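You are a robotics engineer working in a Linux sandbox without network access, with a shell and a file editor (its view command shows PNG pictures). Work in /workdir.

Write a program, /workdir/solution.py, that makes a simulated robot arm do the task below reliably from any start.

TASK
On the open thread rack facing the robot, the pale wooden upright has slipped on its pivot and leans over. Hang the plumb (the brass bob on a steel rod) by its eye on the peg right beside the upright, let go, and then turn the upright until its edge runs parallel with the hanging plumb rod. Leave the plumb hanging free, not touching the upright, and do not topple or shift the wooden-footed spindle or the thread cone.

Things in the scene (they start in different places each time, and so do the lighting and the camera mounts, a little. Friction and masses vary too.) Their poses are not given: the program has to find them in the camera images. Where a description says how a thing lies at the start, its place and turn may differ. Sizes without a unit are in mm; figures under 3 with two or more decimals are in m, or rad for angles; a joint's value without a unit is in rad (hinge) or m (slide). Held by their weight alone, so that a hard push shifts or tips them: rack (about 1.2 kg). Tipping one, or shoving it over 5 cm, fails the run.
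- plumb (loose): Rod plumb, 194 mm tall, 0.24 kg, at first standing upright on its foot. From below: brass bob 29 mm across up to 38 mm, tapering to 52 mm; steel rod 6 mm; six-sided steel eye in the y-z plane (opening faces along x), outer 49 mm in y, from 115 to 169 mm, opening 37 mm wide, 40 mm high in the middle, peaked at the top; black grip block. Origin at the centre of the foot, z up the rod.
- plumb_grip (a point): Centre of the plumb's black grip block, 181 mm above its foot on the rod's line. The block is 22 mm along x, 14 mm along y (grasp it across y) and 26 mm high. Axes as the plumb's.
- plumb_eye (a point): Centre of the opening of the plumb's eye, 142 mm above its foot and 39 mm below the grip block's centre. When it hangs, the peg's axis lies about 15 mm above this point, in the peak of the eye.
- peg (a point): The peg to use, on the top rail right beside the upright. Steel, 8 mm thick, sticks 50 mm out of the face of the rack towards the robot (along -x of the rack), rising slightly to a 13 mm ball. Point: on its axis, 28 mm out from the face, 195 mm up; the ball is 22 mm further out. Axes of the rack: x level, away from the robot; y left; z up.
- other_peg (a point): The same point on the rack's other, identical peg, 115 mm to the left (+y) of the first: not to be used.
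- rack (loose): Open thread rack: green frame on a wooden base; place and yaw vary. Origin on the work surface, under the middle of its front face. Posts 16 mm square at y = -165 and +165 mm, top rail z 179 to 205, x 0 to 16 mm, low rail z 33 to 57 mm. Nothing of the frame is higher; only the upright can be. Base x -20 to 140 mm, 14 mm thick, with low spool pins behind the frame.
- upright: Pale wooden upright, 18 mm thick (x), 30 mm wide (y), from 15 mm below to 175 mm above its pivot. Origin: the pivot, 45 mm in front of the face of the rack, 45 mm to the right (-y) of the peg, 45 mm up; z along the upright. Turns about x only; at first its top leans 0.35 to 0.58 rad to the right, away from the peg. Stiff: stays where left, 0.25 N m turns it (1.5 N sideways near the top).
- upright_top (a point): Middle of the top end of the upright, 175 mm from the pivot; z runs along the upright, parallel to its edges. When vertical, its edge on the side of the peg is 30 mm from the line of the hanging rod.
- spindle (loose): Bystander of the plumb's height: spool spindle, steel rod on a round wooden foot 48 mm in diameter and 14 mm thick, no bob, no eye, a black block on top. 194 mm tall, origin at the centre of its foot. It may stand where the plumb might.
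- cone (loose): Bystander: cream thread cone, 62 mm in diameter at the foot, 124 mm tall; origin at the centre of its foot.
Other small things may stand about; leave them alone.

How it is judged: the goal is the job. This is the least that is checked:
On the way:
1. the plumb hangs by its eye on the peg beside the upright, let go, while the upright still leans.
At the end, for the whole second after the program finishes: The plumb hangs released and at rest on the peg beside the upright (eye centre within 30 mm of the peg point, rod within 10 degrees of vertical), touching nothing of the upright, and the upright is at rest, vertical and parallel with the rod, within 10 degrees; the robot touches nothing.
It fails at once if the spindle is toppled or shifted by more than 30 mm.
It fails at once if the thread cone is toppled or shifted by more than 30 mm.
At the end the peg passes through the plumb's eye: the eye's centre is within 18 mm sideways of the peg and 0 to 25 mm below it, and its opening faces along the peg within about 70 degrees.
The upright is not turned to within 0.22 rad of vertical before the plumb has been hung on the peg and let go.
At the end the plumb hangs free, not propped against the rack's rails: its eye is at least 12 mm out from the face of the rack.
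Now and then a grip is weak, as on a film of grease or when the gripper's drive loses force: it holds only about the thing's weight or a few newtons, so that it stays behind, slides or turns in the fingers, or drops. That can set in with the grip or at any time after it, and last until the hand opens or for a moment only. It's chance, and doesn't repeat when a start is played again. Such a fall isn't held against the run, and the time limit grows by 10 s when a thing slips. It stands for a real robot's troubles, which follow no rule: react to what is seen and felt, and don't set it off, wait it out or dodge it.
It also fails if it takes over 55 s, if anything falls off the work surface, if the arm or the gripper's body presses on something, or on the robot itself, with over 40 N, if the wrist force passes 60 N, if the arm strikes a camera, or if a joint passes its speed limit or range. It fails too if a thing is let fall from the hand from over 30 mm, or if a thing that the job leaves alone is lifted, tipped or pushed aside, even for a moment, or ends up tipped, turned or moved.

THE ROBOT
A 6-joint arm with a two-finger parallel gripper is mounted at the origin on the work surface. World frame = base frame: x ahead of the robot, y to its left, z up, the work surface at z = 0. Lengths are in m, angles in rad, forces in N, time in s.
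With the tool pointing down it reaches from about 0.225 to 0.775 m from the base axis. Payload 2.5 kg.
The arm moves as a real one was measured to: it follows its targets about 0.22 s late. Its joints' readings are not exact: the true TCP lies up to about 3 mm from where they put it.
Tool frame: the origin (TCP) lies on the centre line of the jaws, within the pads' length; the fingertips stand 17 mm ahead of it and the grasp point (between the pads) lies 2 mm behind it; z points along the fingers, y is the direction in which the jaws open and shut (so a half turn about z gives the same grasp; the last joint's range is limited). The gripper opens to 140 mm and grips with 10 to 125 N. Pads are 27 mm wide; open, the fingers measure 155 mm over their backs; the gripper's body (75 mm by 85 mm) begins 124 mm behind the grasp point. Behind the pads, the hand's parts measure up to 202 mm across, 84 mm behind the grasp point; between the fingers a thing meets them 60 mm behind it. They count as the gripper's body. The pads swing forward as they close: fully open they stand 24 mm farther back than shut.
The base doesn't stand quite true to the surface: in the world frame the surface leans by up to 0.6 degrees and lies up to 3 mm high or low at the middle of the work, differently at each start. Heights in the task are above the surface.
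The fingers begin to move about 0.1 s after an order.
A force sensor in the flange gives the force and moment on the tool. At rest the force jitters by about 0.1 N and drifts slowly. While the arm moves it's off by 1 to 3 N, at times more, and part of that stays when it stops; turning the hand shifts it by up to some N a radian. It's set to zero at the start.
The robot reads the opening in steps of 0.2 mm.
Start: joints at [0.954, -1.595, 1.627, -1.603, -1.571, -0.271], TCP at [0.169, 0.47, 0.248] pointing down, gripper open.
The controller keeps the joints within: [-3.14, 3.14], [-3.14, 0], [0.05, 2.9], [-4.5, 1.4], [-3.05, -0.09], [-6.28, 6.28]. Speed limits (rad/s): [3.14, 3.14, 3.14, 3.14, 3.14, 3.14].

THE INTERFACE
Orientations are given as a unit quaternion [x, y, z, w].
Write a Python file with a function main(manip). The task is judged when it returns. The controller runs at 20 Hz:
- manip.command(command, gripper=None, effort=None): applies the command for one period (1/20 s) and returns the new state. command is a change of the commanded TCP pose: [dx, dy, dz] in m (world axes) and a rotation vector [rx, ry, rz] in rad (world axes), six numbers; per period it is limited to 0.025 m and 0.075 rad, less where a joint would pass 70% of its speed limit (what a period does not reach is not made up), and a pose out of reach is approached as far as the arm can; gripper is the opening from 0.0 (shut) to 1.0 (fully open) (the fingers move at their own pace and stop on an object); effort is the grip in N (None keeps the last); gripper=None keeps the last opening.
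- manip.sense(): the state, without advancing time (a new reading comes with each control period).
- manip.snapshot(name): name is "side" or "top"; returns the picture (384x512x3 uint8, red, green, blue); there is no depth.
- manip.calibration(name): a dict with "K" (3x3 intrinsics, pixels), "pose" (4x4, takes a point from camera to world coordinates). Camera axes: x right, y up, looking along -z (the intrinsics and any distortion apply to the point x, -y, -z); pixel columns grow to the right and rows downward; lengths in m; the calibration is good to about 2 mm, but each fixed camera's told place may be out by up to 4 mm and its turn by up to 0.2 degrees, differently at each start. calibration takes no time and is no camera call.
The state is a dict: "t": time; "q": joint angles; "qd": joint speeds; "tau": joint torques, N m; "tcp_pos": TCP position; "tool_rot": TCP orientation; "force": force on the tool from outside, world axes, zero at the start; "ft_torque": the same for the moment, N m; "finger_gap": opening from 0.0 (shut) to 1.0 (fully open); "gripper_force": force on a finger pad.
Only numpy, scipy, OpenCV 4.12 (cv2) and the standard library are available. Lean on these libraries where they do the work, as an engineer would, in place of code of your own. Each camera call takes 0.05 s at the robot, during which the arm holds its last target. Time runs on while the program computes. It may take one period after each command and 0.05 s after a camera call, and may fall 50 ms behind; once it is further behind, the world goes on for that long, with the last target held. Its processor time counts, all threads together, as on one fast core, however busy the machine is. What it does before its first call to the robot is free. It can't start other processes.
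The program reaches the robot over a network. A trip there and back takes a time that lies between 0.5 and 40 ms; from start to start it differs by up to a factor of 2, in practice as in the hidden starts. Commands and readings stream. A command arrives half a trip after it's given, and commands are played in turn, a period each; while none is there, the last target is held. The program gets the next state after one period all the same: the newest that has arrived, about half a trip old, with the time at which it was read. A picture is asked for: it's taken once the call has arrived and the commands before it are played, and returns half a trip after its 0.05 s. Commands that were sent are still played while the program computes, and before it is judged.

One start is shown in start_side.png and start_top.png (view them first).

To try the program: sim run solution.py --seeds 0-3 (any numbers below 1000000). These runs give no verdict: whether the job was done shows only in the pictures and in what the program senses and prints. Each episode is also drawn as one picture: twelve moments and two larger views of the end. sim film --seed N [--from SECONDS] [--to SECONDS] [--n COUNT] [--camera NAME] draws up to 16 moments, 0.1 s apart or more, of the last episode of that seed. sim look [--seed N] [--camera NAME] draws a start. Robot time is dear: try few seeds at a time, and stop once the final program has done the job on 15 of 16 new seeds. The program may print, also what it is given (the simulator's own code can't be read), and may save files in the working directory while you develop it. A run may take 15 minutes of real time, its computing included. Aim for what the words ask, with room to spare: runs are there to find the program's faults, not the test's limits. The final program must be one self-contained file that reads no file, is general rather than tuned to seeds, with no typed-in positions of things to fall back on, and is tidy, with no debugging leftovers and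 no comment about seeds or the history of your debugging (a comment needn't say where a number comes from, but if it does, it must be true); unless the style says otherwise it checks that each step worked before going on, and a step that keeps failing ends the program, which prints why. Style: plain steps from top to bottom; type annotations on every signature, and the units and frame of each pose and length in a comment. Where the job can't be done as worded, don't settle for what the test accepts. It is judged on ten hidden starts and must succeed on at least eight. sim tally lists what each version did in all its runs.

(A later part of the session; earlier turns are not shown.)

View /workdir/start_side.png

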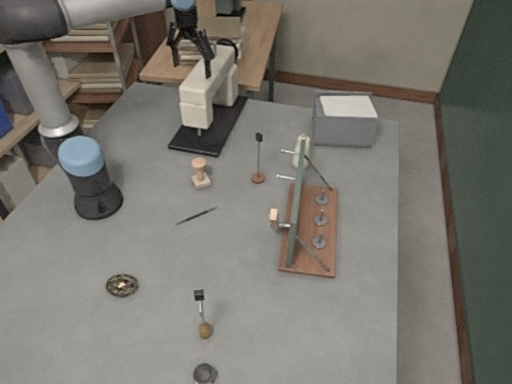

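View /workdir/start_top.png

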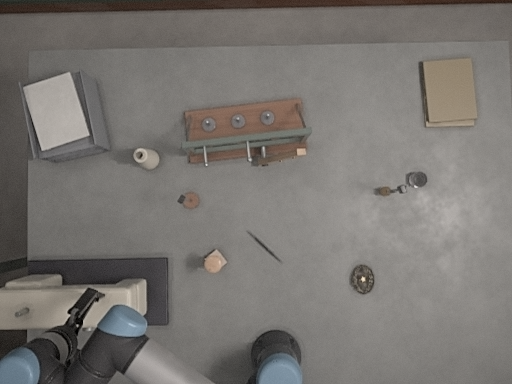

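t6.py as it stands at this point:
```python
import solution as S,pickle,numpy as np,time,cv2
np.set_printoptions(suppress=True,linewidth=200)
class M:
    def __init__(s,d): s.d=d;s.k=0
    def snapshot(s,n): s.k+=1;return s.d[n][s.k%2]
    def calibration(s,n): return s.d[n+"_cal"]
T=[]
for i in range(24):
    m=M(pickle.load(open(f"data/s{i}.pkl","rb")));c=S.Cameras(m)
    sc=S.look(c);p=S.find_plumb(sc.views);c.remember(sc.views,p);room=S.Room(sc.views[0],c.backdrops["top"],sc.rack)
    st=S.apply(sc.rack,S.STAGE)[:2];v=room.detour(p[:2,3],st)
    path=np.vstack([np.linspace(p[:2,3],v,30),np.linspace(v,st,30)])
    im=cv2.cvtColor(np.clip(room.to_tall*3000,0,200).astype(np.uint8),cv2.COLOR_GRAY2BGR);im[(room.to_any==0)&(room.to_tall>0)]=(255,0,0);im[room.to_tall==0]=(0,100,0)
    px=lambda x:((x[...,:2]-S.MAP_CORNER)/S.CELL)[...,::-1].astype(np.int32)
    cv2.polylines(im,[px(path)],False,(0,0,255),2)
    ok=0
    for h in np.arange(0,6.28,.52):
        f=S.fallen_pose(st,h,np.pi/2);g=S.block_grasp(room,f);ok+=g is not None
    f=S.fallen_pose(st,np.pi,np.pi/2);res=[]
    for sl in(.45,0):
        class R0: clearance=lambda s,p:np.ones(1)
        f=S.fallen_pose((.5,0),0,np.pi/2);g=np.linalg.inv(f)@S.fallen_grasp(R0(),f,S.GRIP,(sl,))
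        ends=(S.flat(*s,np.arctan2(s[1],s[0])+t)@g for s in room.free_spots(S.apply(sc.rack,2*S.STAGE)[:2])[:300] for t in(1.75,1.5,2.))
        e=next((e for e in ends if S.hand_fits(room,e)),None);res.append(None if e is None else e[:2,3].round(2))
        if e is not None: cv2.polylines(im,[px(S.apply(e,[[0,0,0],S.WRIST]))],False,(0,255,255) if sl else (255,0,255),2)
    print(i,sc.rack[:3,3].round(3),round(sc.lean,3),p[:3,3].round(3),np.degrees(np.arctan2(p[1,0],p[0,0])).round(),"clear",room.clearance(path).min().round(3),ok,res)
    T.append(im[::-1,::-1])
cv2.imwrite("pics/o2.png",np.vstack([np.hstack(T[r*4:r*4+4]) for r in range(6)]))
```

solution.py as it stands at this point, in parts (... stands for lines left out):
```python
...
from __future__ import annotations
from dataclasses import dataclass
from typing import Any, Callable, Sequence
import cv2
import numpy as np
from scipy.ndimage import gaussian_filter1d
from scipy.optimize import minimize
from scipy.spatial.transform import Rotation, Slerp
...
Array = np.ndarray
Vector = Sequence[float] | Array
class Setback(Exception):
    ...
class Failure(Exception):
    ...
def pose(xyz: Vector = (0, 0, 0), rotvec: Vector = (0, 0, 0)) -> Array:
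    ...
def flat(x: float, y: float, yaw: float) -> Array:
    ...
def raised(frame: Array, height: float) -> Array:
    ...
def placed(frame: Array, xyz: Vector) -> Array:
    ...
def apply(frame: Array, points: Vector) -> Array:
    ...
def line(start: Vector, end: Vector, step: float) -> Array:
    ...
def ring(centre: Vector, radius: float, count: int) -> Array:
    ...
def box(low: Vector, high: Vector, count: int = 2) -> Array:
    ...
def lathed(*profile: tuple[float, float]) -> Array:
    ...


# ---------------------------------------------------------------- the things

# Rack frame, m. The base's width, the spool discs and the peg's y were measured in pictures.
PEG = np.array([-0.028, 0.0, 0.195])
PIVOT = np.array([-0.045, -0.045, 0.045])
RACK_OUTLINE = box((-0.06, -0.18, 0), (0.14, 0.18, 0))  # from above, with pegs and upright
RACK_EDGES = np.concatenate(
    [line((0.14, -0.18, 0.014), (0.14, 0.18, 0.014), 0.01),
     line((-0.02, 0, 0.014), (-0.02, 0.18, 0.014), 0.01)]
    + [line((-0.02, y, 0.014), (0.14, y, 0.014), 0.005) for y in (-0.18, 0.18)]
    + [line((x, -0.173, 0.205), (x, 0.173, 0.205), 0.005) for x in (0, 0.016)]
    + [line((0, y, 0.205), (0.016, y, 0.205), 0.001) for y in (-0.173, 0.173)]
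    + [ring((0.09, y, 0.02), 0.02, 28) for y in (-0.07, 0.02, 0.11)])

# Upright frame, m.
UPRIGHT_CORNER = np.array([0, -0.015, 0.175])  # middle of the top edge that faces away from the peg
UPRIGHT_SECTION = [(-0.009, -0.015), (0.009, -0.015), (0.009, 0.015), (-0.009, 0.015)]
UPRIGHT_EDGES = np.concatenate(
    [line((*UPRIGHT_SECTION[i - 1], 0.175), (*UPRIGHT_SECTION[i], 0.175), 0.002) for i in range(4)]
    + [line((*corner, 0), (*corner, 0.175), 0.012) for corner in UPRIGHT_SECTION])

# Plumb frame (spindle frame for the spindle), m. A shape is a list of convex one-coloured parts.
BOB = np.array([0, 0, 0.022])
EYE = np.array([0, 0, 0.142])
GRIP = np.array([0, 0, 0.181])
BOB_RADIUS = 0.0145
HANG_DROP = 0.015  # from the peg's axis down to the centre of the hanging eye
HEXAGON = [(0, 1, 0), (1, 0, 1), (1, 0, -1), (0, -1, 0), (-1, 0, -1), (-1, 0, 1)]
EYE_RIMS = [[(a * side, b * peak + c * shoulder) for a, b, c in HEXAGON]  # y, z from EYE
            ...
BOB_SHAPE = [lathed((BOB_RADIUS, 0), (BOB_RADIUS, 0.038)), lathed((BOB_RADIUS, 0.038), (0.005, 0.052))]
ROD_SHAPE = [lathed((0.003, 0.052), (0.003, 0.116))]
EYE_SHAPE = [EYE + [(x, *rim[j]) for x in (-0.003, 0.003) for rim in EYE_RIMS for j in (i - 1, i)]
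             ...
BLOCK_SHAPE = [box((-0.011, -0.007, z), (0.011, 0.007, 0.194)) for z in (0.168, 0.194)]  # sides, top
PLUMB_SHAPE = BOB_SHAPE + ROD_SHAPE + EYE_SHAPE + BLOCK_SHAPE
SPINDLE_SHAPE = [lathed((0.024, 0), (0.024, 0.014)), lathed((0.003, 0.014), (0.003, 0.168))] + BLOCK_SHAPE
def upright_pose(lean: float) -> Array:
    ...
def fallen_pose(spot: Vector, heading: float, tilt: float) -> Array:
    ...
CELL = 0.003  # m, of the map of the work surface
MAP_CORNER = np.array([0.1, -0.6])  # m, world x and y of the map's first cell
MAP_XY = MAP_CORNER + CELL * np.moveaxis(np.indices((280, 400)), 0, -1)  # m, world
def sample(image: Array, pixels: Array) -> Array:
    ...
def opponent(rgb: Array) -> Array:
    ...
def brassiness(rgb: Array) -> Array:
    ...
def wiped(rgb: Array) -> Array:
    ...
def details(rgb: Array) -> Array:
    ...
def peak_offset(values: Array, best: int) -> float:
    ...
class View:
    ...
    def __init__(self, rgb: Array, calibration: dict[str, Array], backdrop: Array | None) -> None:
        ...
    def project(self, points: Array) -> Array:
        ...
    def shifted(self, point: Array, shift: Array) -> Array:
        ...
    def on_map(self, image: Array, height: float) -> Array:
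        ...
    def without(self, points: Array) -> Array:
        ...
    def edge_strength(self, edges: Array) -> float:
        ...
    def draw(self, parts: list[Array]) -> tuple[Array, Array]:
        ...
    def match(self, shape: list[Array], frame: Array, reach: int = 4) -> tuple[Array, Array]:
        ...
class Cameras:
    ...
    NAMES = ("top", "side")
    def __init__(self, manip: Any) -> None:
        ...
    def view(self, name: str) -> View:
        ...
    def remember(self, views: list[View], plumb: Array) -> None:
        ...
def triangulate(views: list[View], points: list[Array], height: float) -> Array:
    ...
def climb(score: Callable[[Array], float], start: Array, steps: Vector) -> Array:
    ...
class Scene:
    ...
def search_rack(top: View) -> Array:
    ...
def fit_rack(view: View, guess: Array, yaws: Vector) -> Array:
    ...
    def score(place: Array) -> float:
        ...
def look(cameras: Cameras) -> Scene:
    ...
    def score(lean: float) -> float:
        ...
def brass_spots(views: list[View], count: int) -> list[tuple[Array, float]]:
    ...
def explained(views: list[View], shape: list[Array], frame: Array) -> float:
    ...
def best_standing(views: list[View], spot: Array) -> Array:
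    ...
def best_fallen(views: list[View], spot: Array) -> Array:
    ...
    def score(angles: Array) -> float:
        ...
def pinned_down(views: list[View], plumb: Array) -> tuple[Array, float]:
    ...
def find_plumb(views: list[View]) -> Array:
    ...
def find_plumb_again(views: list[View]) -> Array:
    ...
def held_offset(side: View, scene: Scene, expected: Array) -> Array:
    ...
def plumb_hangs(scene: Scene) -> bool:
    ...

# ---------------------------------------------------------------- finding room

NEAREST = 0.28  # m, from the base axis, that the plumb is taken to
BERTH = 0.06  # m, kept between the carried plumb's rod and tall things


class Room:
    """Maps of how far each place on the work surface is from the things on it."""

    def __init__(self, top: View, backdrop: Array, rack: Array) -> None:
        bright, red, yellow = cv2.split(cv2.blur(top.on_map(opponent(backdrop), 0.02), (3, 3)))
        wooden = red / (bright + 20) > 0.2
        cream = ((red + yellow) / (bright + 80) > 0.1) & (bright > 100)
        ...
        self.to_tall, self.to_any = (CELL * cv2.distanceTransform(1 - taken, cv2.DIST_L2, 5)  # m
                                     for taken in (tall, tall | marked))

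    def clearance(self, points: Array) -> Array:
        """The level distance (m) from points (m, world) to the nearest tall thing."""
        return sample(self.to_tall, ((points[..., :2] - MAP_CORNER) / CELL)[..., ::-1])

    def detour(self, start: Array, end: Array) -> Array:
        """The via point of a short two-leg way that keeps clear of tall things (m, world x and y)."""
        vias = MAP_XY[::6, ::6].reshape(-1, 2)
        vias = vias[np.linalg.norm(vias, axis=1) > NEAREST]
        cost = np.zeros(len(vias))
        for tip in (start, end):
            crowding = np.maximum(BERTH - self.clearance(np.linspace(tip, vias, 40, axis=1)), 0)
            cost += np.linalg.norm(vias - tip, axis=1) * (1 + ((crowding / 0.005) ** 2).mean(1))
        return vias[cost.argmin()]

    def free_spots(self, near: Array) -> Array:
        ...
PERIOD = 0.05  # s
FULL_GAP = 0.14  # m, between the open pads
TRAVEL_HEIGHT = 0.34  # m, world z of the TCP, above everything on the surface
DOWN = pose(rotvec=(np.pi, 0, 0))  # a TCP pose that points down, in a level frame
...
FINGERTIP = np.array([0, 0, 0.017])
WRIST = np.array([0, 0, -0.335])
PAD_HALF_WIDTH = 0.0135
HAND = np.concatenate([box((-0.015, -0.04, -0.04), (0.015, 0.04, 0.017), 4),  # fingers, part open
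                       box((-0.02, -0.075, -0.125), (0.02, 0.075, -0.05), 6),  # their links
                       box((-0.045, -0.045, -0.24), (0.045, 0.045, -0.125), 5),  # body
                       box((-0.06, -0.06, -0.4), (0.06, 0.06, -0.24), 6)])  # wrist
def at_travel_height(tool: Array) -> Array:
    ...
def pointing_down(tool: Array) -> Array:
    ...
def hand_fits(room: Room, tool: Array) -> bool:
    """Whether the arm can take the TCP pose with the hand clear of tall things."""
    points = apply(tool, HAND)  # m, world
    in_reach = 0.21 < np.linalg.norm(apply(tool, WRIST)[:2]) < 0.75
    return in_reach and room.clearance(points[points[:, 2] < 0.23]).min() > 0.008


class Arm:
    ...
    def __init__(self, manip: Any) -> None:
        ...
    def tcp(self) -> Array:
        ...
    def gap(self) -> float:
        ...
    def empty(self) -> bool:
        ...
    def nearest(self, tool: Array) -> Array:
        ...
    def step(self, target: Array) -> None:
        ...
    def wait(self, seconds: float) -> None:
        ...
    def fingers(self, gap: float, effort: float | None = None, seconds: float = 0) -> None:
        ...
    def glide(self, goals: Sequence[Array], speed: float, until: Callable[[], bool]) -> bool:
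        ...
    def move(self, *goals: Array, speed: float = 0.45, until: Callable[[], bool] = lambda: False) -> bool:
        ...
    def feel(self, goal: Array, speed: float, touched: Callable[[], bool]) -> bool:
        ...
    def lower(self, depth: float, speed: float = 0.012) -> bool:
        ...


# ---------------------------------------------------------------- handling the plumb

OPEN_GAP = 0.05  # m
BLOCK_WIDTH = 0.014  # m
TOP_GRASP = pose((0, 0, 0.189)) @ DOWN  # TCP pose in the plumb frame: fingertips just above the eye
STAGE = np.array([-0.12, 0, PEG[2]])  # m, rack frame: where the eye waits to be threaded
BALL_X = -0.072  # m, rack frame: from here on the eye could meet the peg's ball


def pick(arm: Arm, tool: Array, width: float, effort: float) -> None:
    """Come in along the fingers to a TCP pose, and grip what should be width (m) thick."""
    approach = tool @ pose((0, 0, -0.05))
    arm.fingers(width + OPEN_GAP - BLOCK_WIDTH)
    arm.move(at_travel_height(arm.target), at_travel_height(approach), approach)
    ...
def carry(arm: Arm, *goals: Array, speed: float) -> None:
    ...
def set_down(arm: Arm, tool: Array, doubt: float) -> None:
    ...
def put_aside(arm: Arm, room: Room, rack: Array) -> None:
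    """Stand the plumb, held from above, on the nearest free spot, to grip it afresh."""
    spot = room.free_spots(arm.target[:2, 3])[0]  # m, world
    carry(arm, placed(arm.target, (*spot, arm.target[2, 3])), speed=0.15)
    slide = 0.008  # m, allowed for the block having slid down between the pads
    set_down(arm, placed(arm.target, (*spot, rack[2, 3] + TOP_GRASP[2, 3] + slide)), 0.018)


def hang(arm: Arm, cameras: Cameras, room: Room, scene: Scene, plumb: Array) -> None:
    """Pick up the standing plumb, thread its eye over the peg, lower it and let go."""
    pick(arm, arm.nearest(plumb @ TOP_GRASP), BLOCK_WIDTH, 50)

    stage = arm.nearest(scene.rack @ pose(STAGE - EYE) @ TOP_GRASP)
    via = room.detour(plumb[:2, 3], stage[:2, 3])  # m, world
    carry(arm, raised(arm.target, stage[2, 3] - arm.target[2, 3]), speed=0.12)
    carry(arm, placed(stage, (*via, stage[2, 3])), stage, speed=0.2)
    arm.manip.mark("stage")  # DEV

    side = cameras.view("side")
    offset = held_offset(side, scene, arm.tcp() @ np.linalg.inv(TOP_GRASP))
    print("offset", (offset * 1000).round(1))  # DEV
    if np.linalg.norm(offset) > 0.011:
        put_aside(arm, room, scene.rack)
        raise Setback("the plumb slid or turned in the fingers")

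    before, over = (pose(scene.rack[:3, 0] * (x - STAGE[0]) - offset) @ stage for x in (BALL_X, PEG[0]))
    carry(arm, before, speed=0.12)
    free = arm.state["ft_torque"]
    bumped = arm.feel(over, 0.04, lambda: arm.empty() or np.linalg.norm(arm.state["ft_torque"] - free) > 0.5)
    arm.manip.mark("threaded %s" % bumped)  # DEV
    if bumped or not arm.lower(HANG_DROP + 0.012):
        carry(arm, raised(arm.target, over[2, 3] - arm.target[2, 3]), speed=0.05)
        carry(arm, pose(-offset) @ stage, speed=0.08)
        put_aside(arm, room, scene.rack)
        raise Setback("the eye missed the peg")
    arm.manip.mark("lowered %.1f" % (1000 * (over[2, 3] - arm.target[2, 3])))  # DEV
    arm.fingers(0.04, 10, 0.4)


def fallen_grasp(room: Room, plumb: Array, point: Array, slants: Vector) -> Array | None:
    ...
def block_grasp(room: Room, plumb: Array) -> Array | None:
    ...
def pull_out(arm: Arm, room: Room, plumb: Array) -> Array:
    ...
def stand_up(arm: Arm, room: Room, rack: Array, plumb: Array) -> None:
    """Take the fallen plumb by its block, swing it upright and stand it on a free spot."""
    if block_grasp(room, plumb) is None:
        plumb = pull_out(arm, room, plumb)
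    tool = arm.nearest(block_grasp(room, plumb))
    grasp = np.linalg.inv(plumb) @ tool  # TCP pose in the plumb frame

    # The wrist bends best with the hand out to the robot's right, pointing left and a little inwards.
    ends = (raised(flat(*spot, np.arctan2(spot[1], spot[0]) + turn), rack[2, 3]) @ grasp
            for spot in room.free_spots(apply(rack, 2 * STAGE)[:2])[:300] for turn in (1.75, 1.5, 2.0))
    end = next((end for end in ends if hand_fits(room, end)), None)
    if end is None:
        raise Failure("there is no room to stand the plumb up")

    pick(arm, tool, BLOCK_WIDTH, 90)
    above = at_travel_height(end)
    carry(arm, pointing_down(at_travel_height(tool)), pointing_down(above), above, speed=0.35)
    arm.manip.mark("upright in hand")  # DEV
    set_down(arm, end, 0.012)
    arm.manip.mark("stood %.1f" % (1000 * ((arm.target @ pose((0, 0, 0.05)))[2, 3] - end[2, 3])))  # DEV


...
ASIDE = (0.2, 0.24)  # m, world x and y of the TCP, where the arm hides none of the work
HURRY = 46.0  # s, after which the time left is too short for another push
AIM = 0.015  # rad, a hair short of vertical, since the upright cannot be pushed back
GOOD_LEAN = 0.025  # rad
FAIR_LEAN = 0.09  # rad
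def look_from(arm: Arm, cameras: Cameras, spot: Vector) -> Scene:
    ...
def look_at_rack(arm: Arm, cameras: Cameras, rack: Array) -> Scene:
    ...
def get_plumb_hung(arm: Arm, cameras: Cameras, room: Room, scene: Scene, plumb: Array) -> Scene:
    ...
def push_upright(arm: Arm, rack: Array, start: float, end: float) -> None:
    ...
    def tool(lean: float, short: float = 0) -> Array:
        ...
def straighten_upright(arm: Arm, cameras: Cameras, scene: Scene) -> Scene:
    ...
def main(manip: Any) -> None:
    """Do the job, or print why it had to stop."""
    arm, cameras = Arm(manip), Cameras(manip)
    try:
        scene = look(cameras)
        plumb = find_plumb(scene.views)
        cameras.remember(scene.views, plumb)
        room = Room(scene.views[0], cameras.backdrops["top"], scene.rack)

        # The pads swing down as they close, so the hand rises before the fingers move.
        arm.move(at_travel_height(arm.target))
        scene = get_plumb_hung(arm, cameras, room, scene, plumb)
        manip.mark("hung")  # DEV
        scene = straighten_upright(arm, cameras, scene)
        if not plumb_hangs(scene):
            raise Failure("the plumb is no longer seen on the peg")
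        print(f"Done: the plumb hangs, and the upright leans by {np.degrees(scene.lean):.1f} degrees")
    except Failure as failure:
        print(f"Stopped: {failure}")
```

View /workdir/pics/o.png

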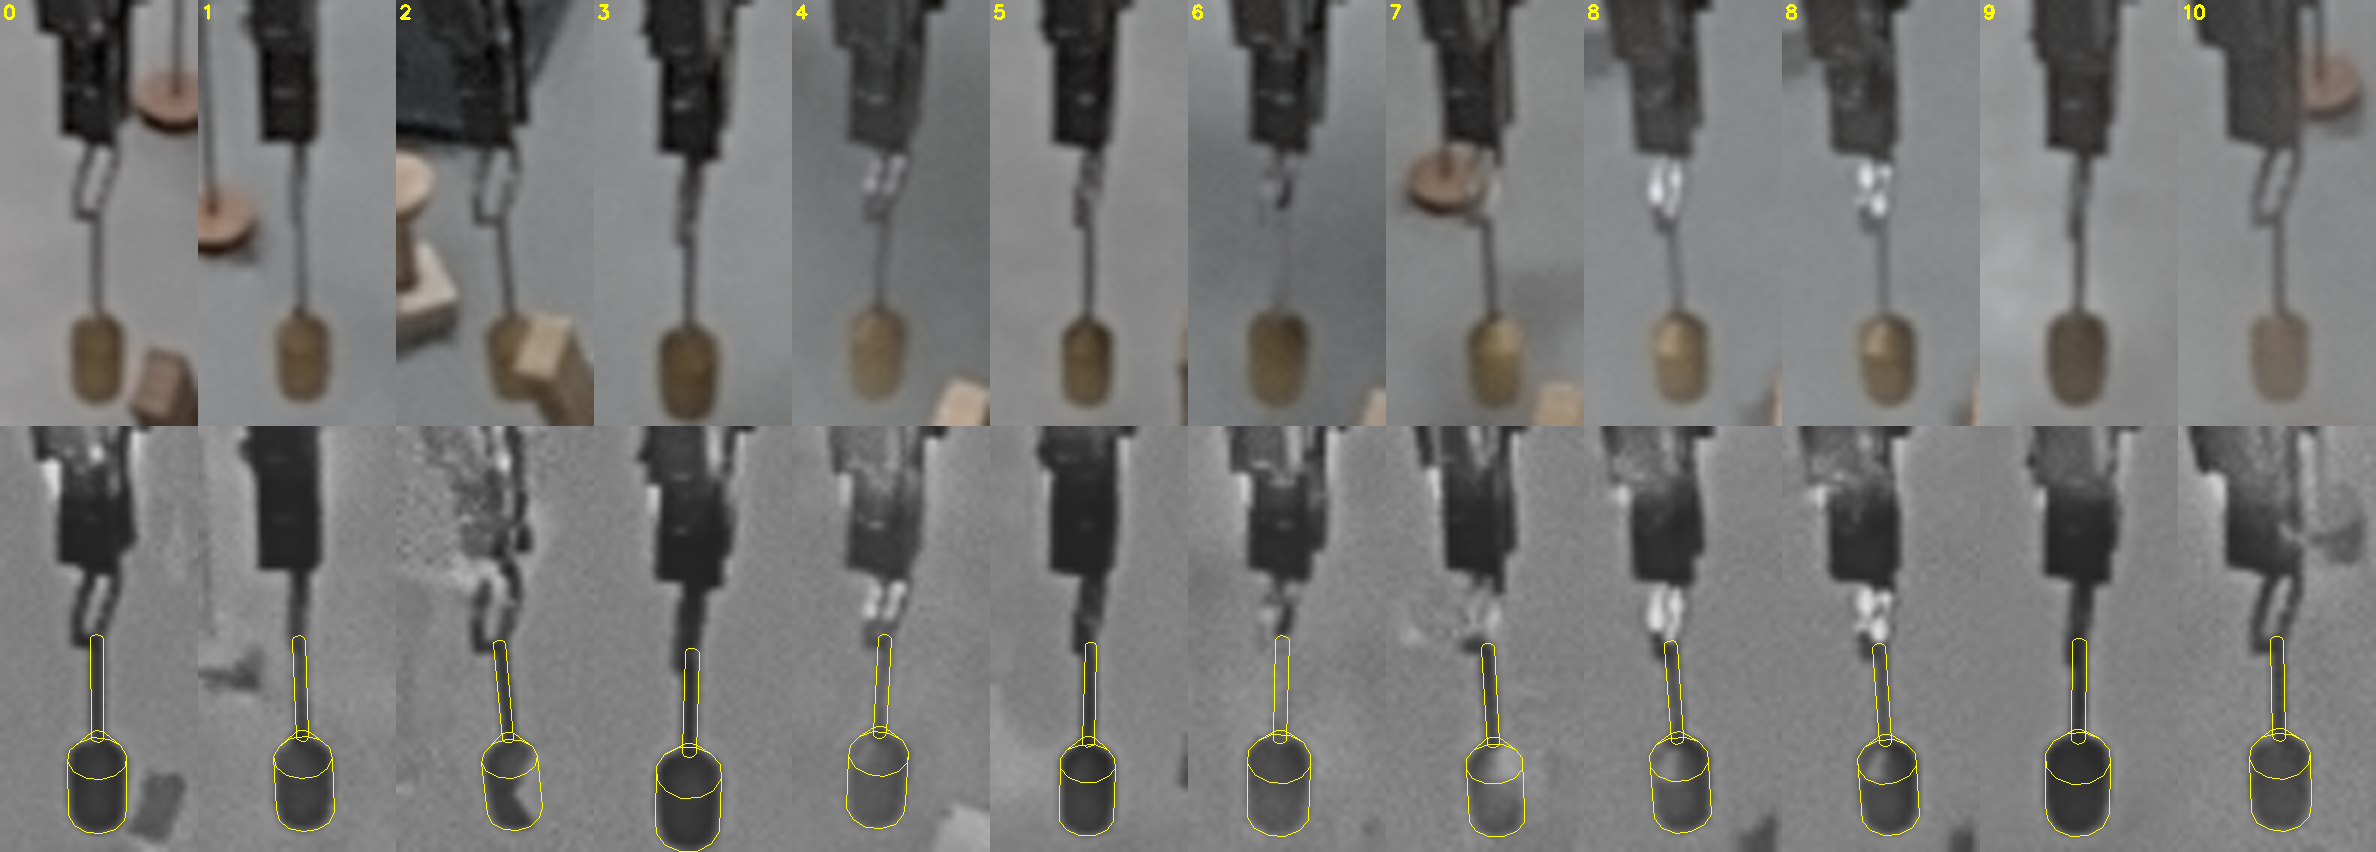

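```bash
cd /workdir; python3 - <<'E'
s=open("solution.py").read()
def rep(a,b):
    global s
    assert s.count(a)==1,a
    s=s.replace(a,b)
rep('''STAGE = np.array([-0.12, 0, PEG[2]])  # m, rack frame: where the eye waits to be threaded
BALL_X = -0.072  # m, rack frame: from here on the eye could meet the peg's ball
''','''BALL_X = -0.072  # m, rack frame: from here on the eye could meet the peg's ball
''')
rep('''def hang(arm''','''def waiting_place(room: Room, scene: Scene) -> Array:
    """Where (m, rack frame) the eye waits before the peg: far enough out for the side camera to see the bob."""
    camera = apply(np.linalg.inv(scene.rack), scene.views[1].origin)  # m, rack frame
    eye = np.array([-0.12, 0, PEG[2]])
    while True:
        bob = eye - EYE + BOB
        sight = bob + (camera - bob) * (0.21 - bob[2]) / (camera[2] - bob[2])  # level with the upright's top
        further = eye - (0.01, 0, 0)
        if sight[0] < PIVOT[0] - 0.025 or room.clearance(apply(scene.rack, [further]))[0] < 0.045:
            return eye
        eye = further


def hang(arm''')
rep('''    stage = arm.nearest(scene.rack @ pose(STAGE - EYE) @ TOP_GRASP)
''','''    waiting = waiting_place(room, scene)
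    stage = arm.nearest(scene.rack @ pose(waiting - EYE) @ TOP_GRASP)
''')
rep("(x - STAGE[0])","(x - waiting[0])")
rep("room.free_spots(apply(rack, 2 * STAGE)[:2])[:300]","room.free_spots(apply(rack, (-0.2, 0, 0))[:2])[:300]")
open("solution.py","w").write(s)
s=open("t6.py").read()
s=s.replace("S.apply(sc.rack,S.STAGE)","S.apply(sc.rack,S.waiting_place(room,sc))").replace("2*S.STAGE","(-.2,0,0)").replace("(.5,0),0","(.35,0),0").replace(",ok,res)",",ok,res,S.waiting_place(room,sc)[0].round(2))")
open("t6.py","w").write(s)
E
OPENBLAS_NUM_THREADS=1 python3 t6.py
```

View /workdir/pics/o2.png

```text
0 [ 0.634  0.014 -0.   ] 0.44 [ 0.421 -0.086  0.   ] 23.0 clear 0.068 6 [array([0.43, 0.03]), array([0.43, 0.03])] -0.13
1 [ 0.649  0.076 -0.002] 0.405 [ 0.557 -0.22  -0.002] 23.0 clear 0.058 4 [array([0.45, 0.03]), array([0.45, 0.03])] -0.12
2 [0.508 0.072 0.   ] 0.385 [ 0.484 -0.323 -0.   ] 0.0 clear 0.062 3 [array([0.33, 0.08]), array([0.33, 0.08])] -0.14
3 [ 0.672 -0.099 -0.   ] 0.42 [ 0.551 -0.253 -0.   ] 158.0 clear 0.058 5 [array([ 0.47, -0.12]), array([ 0.47, -0.12])] -0.12
4 [ 0.71  -0.033 -0.001] 0.48 [ 0.462 -0.236 -0.   ] 158.0 clear 0.058 5 [array([ 0.51, -0.03]), array([ 0.51, -0.03])] -0.12
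5 [0.689 0.118 0.   ] 0.36 [0.465 0.317 0.001] 60.0 clear 0.059 5 [array([0.49, 0.12]), array([0.49, 0.12])] -0.12
6 [ 0.674 -0.1    0.   ] 0.445 [0.534 0.262 0.001] 23.0 clear 0.059 4 [array([ 0.44, -0.09]), array([ 0.44, -0.09])] -0.12
7 [0.593 0.038 0.   ] 0.57 [ 0.451 -0.143  0.   ] 75.0 clear 0.058 3 [array([0.4 , 0.03]), array([0.4 , 0.03])] -0.12
8 [ 0.601 -0.023 -0.   ] 0.49 [ 0.438  0.255 -0.   ] 150.0 clear 0.059 4 [array([ 0.37, -0.06]), array([ 0.37, -0.06])] -0.12
9 [ 0.703 -0.118  0.   ] 0.515 [0.557 0.323 0.   ] 37.0 clear 0.058 4 [array([ 0.51, -0.15]), array([ 0.51, -0.15])] -0.12
10 [ 0.626 -0.066  0.   ] 0.555 [ 0.445 -0.242  0.001] 120.0 clear 0.058 5 [array([ 0.43, -0.06]), array([ 0.43, -0.06])] -0.12
11 [ 0.653 -0.088 -0.001] 0.47 [ 0.447  0.21  -0.   ] 82.0 clear 0.058 4 [array([ 0.41, -0.07]), array([ 0.41, -0.07])] -0.12
12 [ 0.61   0.115 -0.   ] 0.39 [ 0.566 -0.17  -0.   ] 112.0 clear 0.057 2 [array([0.42, 0.12]), array([0.42, 0.12])] -0.12
13 [ 0.627  0.15  -0.   ] 0.46 [ 0.525 -0.082  0.   ] 0.0 clear 0.058 2 [array([0.43, 0.15]), array([0.43, 0.15])] -0.12
14 [ 0.686 -0.094 -0.001] 0.41 [ 0.488  0.132 -0.001] 53.0 clear 0.058 3 [array([ 0.49, -0.07]), array([ 0.49, -0.07])] -0.12
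15 [ 0.613 -0.028 -0.001] 0.565 [ 0.51  0.28 -0.  ] 120.0 clear 0.068 5 [array([0.42, 0.02]), array([ 0.35, -0.01])] -0.13
16 [ 0.484  0.045 -0.   ] 0.4 [ 0.399 -0.174 -0.   ] 53.0 clear 0.045 2 [array([0.28, 0.05]), array([0.28, 0.05])] -0.14
17 [ 0.713 -0.016 -0.001] 0.39 [ 0.503  0.209 -0.   ] 75.0 clear 0.059 5 [array([ 0.52, -0.03]), array([ 0.52, -0.03])] -0.12
18 [0.603 0.037 0.   ] 0.49 [0.379 0.218 0.001] 23.0 clear 0.059 4 [array([0.42, 0.05]), array([0.38, 0.  ])] -0.12
19 [ 0.693  0.012 -0.   ] 0.555 [0.503 0.268 0.   ] 165.0 clear 0.057 5 [array([0.49, 0.03]), array([0.49, 0.03])] -0.12
20 [ 0.49  -0.036 -0.   ] 0.365 [ 0.489  0.23  -0.   ] 23.0 clear 0.051 3 [array([ 0.29, -0.07]), array([ 0.3 , -0.07])] -0.13
21 [ 0.625 -0.003 -0.001] 0.415 [ 0.396  0.276 -0.001] 82.0 clear 0.059 5 [array([0.43, 0.  ]), array([ 0.41, -0.01])] -0.12
22 [ 0.651 -0.015  0.   ] 0.55 [0.421 0.361 0.   ] 37.0 clear 0.058 4 [array([ 0.46, -0.04]), array([ 0.45, -0.03])] -0.12
23 [ 0.656  0.096 -0.   ] 0.515 [ 0.531 -0.302 -0.   ] 30.0 clear 0.058 3 [array([0.46, 0.11]), array([0.46, 0.11])] -0.12
```

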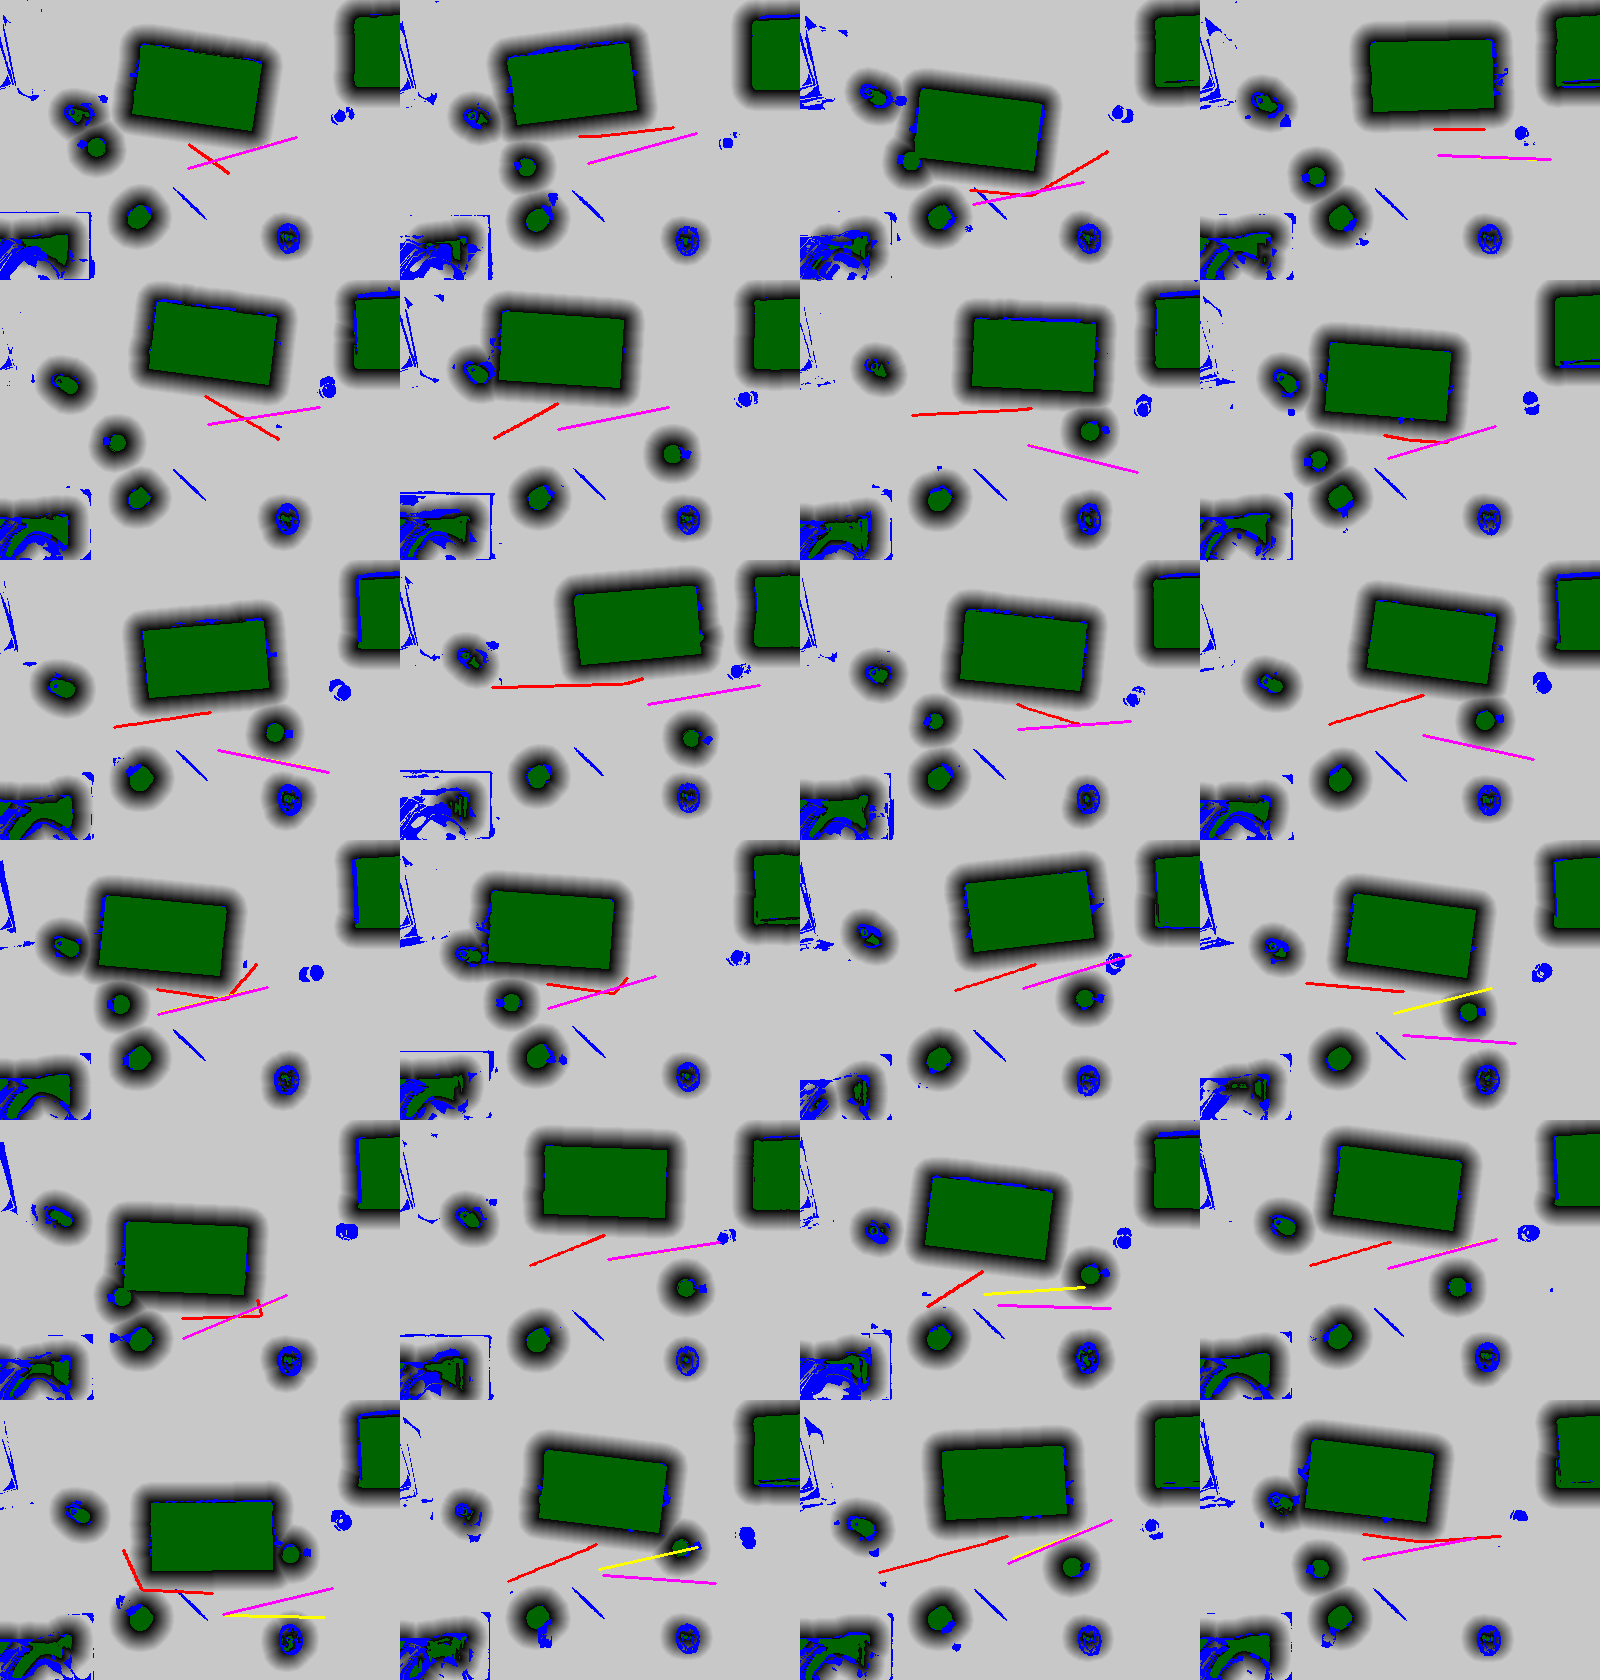

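```bash
cd /workdir; python3 - <<'E'
s=open("solution.py").read()
def rep(a,b,n=1):
    global s
    assert s.count(a)==n,(a,s.count(a))
    s=s.replace(a,b)
def between(a,b,new):
    global s
    i=s.index(a);j=s.index(b,i);s=s[:i]+new+s[j:]
rep('''RACK_OUTLINE = box((-0.06, -0.18, 0), (0.14, 0.18, 0))  # from above, with pegs and upright
''','''RACK_BOUNDS = ((-0.06, -0.18, 0), (0.14, 0.18, 0.205))  # low and high corner, with pegs and upright
RACK_SOLIDS = [((-0.02, -0.18, 0), (0.14, 0.18, 0.014)),  # base
               ((0, -0.173, 0), (0.14, 0.173, 0.205)),  # frame, and the space behind it
               ((-0.057, -0.007, 0.185), (0, 0.122, 0.205))]  # pegs
''')
rep('''UPRIGHT_SECTION =''','''UPRIGHT_SOLID = ((-0.012, -0.015, -0.015), (0.045, 0.015, 0.175))  # with the space behind it
UPRIGHT_SECTION =''')
between('class Room:','    def detour(','''def distance_map(taken: Array) -> Array:
    """For each map cell, the distance (m) to the nearest cell that is taken."""
    return CELL * cv2.distanceTransform((~taken).astype(np.uint8), cv2.DIST_L2, 5)


def distance_at(distances: Array, points: Array) -> Array:
    """A distance map's values (m) under points (m, world)."""
    return sample(distances, ((points[..., :2] - MAP_CORNER) / CELL)[..., ::-1])


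def map_region(points: Array) -> Array:
    """The map cells in the convex hull of points (m, world)."""
    region = np.zeros(MAP_XY.shape[:2], np.uint8)
    cells = np.rint((points[:, :2] - MAP_CORNER) / CELL).astype(np.int32)
    return cv2.fillConvexPoly(region, cv2.convexHull(cells[:, ::-1].copy()), 1) > 0


class Room:
    """The free space on the work surface. Coloured things count as tall, grey ones as low."""

    def __init__(self, scene: Scene, backdrop: Array) -> None:
        top = scene.views[0]
        bright, red, yellow = cv2.split(cv2.blur(top.on_map(opponent(backdrop), 0), (3, 3)))
        coloured = (red + yellow) / (bright + 80) > 0.1
        marked = np.linalg.norm(top.on_map(details(backdrop), 0), axis=-1) > 0.45
        corners = apply(scene.rack, box(*RACK_BOUNDS))  # m, world
        behind = top.origin + (corners - top.origin) * top.origin[2] / (top.origin[2] - corners[:, 2:])
        tall = coloured | map_region(corners)
        self.to_tall, self.to_any = distance_map(tall), distance_map(tall | marked)
        self.to_bystander = distance_map(coloured & (distance_map(map_region(behind)) > 0.012))
        self.solids = [(scene.rack, *solid) for solid in RACK_SOLIDS]  # pose, low and high corner
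        self.solids.append((scene.rack @ upright_pose(scene.lean), *UPRIGHT_SOLID))

    def clear(self, points: Array) -> bool:
        """Whether the points (m, world) all keep a margin from the rack and the bystanders."""
        margin = 0.01  # m
        for frame, low, high in self.solids:
            local = apply(np.linalg.inv(frame), points)
            if ((local + margin > low) & (local - margin < high)).all(1).any():
                return False
        return distance_at(self.to_bystander, points[points[:, 2] < 0.23]).min() > margin

''')
rep("self.clearance(np.linspace(tip, vias, 40, axis=1))","distance_at(self.to_tall, np.linspace(tip, vias, 40, axis=1))")
rep("room.clearance(apply(scene.rack, [further]))[0]","distance_at(room.to_tall, apply(scene.rack, [further]))[0]")
between('    points = apply(tool, HAND)','\n\nclass Arm','''    return 0.21 < np.linalg.norm(apply(tool, WRIST)[:2]) < 0.75 and room.clear(apply(tool, HAND))
''')
rep('Room(scene.views[0], cameras.backdrops["top"], scene.rack)','Room(scene, cameras.backdrops["top"])')
open("solution.py","w").write(s)
s=open("t6.py").read()
s=s.replace('S.Room(sc.views[0],c.backdrops["top"],sc.rack)','S.Room(sc,c.backdrops["top"])').replace("room.clearance(path)","S.distance_at(room.to_tall,path)").replace("clearance=lambda s,p:np.ones(1)","clear=lambda s,p:True").replace("room.to_tall*3000","room.to_bystander*3000")
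s=s.replace('''ok=0
''','''ok="";S.pick=S.carry=S.set_down=lambda *a,**k:None
    class A: nearest=lambda s,t:t
''').replace("ok+=g is not None",'''ok+="B" if g is not None else ""
        if g is None:
            try: S.pull_out(A(),room,f);ok+="p"
            except S.Failure: ok+="-"''')
open("t6.py","w").write(s)
E
OPENBLAS_NUM_THREADS=1 python3 t6.py
```

View /workdir/pics/o2.png

```text
0 [ 0.634  0.014 -0.   ] 0.44 [ 0.421 -0.086  0.   ] 23.0 clear 0.071 pp-BBBBBBBppp [array([0.43, 0.03]), array([0.43, 0.03])] -0.13
1 [ 0.649  0.076 -0.002] 0.405 [ 0.557 -0.22  -0.002] 23.0 clear 0.059 ppp---BBBB--p [array([0.45, 0.03]), array([0.45, 0.03])] -0.12
2 [0.508 0.072 0.   ] 0.385 [ 0.484 -0.323 -0.   ] 0.0 clear 0.063 -pp---BBBB--- [array([0.33, 0.08]), array([0.33, 0.08])] -0.14
3 [ 0.672 -0.099 -0.   ] 0.42 [ 0.551 -0.253 -0.   ] 158.0 clear 0.059 pp-BBBBBBBppp [array([ 0.47, -0.12]), array([ 0.47, -0.12])] -0.12
4 [ 0.71  -0.033 -0.001] 0.48 [ 0.462 -0.236 -0.   ] 158.0 clear 0.06 pp-BBBBBBB-pp [array([ 0.51, -0.03]), array([ 0.51, -0.03])] -0.12
5 [0.689 0.118 0.   ] 0.36 [0.465 0.317 0.001] 60.0 clear 0.059 pp-BBBBBBBppp [array([0.5 , 0.12]), array([0.5 , 0.12])] -0.12
6 [ 0.674 -0.1    0.   ] 0.445 [0.534 0.262 0.001] 23.0 clear 0.059 pp-BBBBB-pppp [array([ 0.44, -0.09]), array([ 0.44, -0.09])] -0.12
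7 [0.593 0.038 0.   ] 0.57 [ 0.451 -0.143  0.   ] 75.0 clear 0.059 pp----BBBB--p [array([0.4 , 0.03]), array([0.4 , 0.03])] -0.12
8 [ 0.601 -0.023 -0.   ] 0.49 [ 0.438  0.255 -0.   ] 150.0 clear 0.059 pp-BBBBB--p-p [array([ 0.37, -0.06]), array([ 0.42, -0.01])] -0.12
9 [ 0.703 -0.118  0.   ] 0.515 [0.557 0.323 0.   ] 37.0 clear 0.059 p--BBBB--Bppp [array([ 0.51, -0.15]), array([ 0.51, -0.15])] -0.12
10 [ 0.626 -0.066  0.   ] 0.555 [ 0.445 -0.242  0.001] 120.0 clear 0.06 pp-BBBBBBB--p [array([ 0.43, -0.06]), array([ 0.43, -0.06])] -0.12
11 [ 0.653 -0.088 -0.001] 0.47 [ 0.447  0.21  -0.   ] 82.0 clear 0.06 pp-BBBBB-pppp [array([ 0.46, -0.04]), array([ 0.41, -0.07])] -0.12
12 [ 0.61   0.115 -0.   ] 0.39 [ 0.566 -0.17  -0.   ] 112.0 clear 0.059 -p-B---BBB--- [array([0.42, 0.12]), array([0.42, 0.12])] -0.12
13 [ 0.627  0.15  -0.   ] 0.46 [ 0.525 -0.082  0.   ] 0.0 clear 0.058 -p-----BBB--- [array([0.43, 0.15]), array([0.43, 0.15])] -0.12
14 [ 0.686 -0.094 -0.001] 0.41 [ 0.488  0.132 -0.001] 53.0 clear 0.06 p--BBBB---ppp [array([ 0.51, -0.09]), array([ 0.49, -0.07])] -0.12
15 [ 0.613 -0.028 -0.001] 0.565 [ 0.51  0.28 -0.  ] 120.0 clear 0.069 pp-BBBBB-pppp [array([ 0.42, -0.01]), array([ 0.35, -0.01])] -0.13
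16 [ 0.484  0.045 -0.   ] 0.4 [ 0.399 -0.174 -0.   ] 53.0 clear 0.045 p-p--B--BB--p [array([0.28, 0.05]), array([0.28, 0.05])] -0.14
17 [ 0.713 -0.016 -0.001] 0.39 [ 0.503  0.209 -0.   ] 75.0 clear 0.059 pp-BBBBBBBppp [array([ 0.52, -0.03]), array([ 0.52, -0.03])] -0.12
18 [0.603 0.037 0.   ] 0.49 [0.379 0.218 0.001] 23.0 clear 0.06 pp-BB-BBBBp-p [array([0.42, 0.05]), array([0.38, 0.  ])] -0.12
19 [ 0.693  0.012 -0.   ] 0.555 [0.503 0.268 0.   ] 165.0 clear 0.06 p--BBBBBBBp-p [array([0.49, 0.03]), array([0.49, 0.03])] -0.12
20 [ 0.49  -0.036 -0.   ] 0.365 [ 0.489  0.23  -0.   ] 23.0 clear 0.053 -p---B-BBB-p- [array([ 0.29, -0.07]), array([ 0.3 , -0.07])] -0.13
21 [ 0.625 -0.003 -0.001] 0.415 [ 0.396  0.276 -0.001] 82.0 clear 0.059 pp-BBBBBBp--p [array([0.43, 0.  ]), array([ 0.41, -0.01])] -0.12
22 [ 0.651 -0.015  0.   ] 0.55 [0.421 0.361 0.   ] 37.0 clear 0.06 pp-BBBBB--p-p [array([ 0.46, -0.04]), array([ 0.46, -0.04])] -0.12
23 [ 0.656  0.096 -0.   ] 0.515 [ 0.531 -0.302 -0.   ] 30.0 clear 0.059 pp----BBBB--p [array([0.47, 0.11]), array([0.46, 0.11])] -0.12
```

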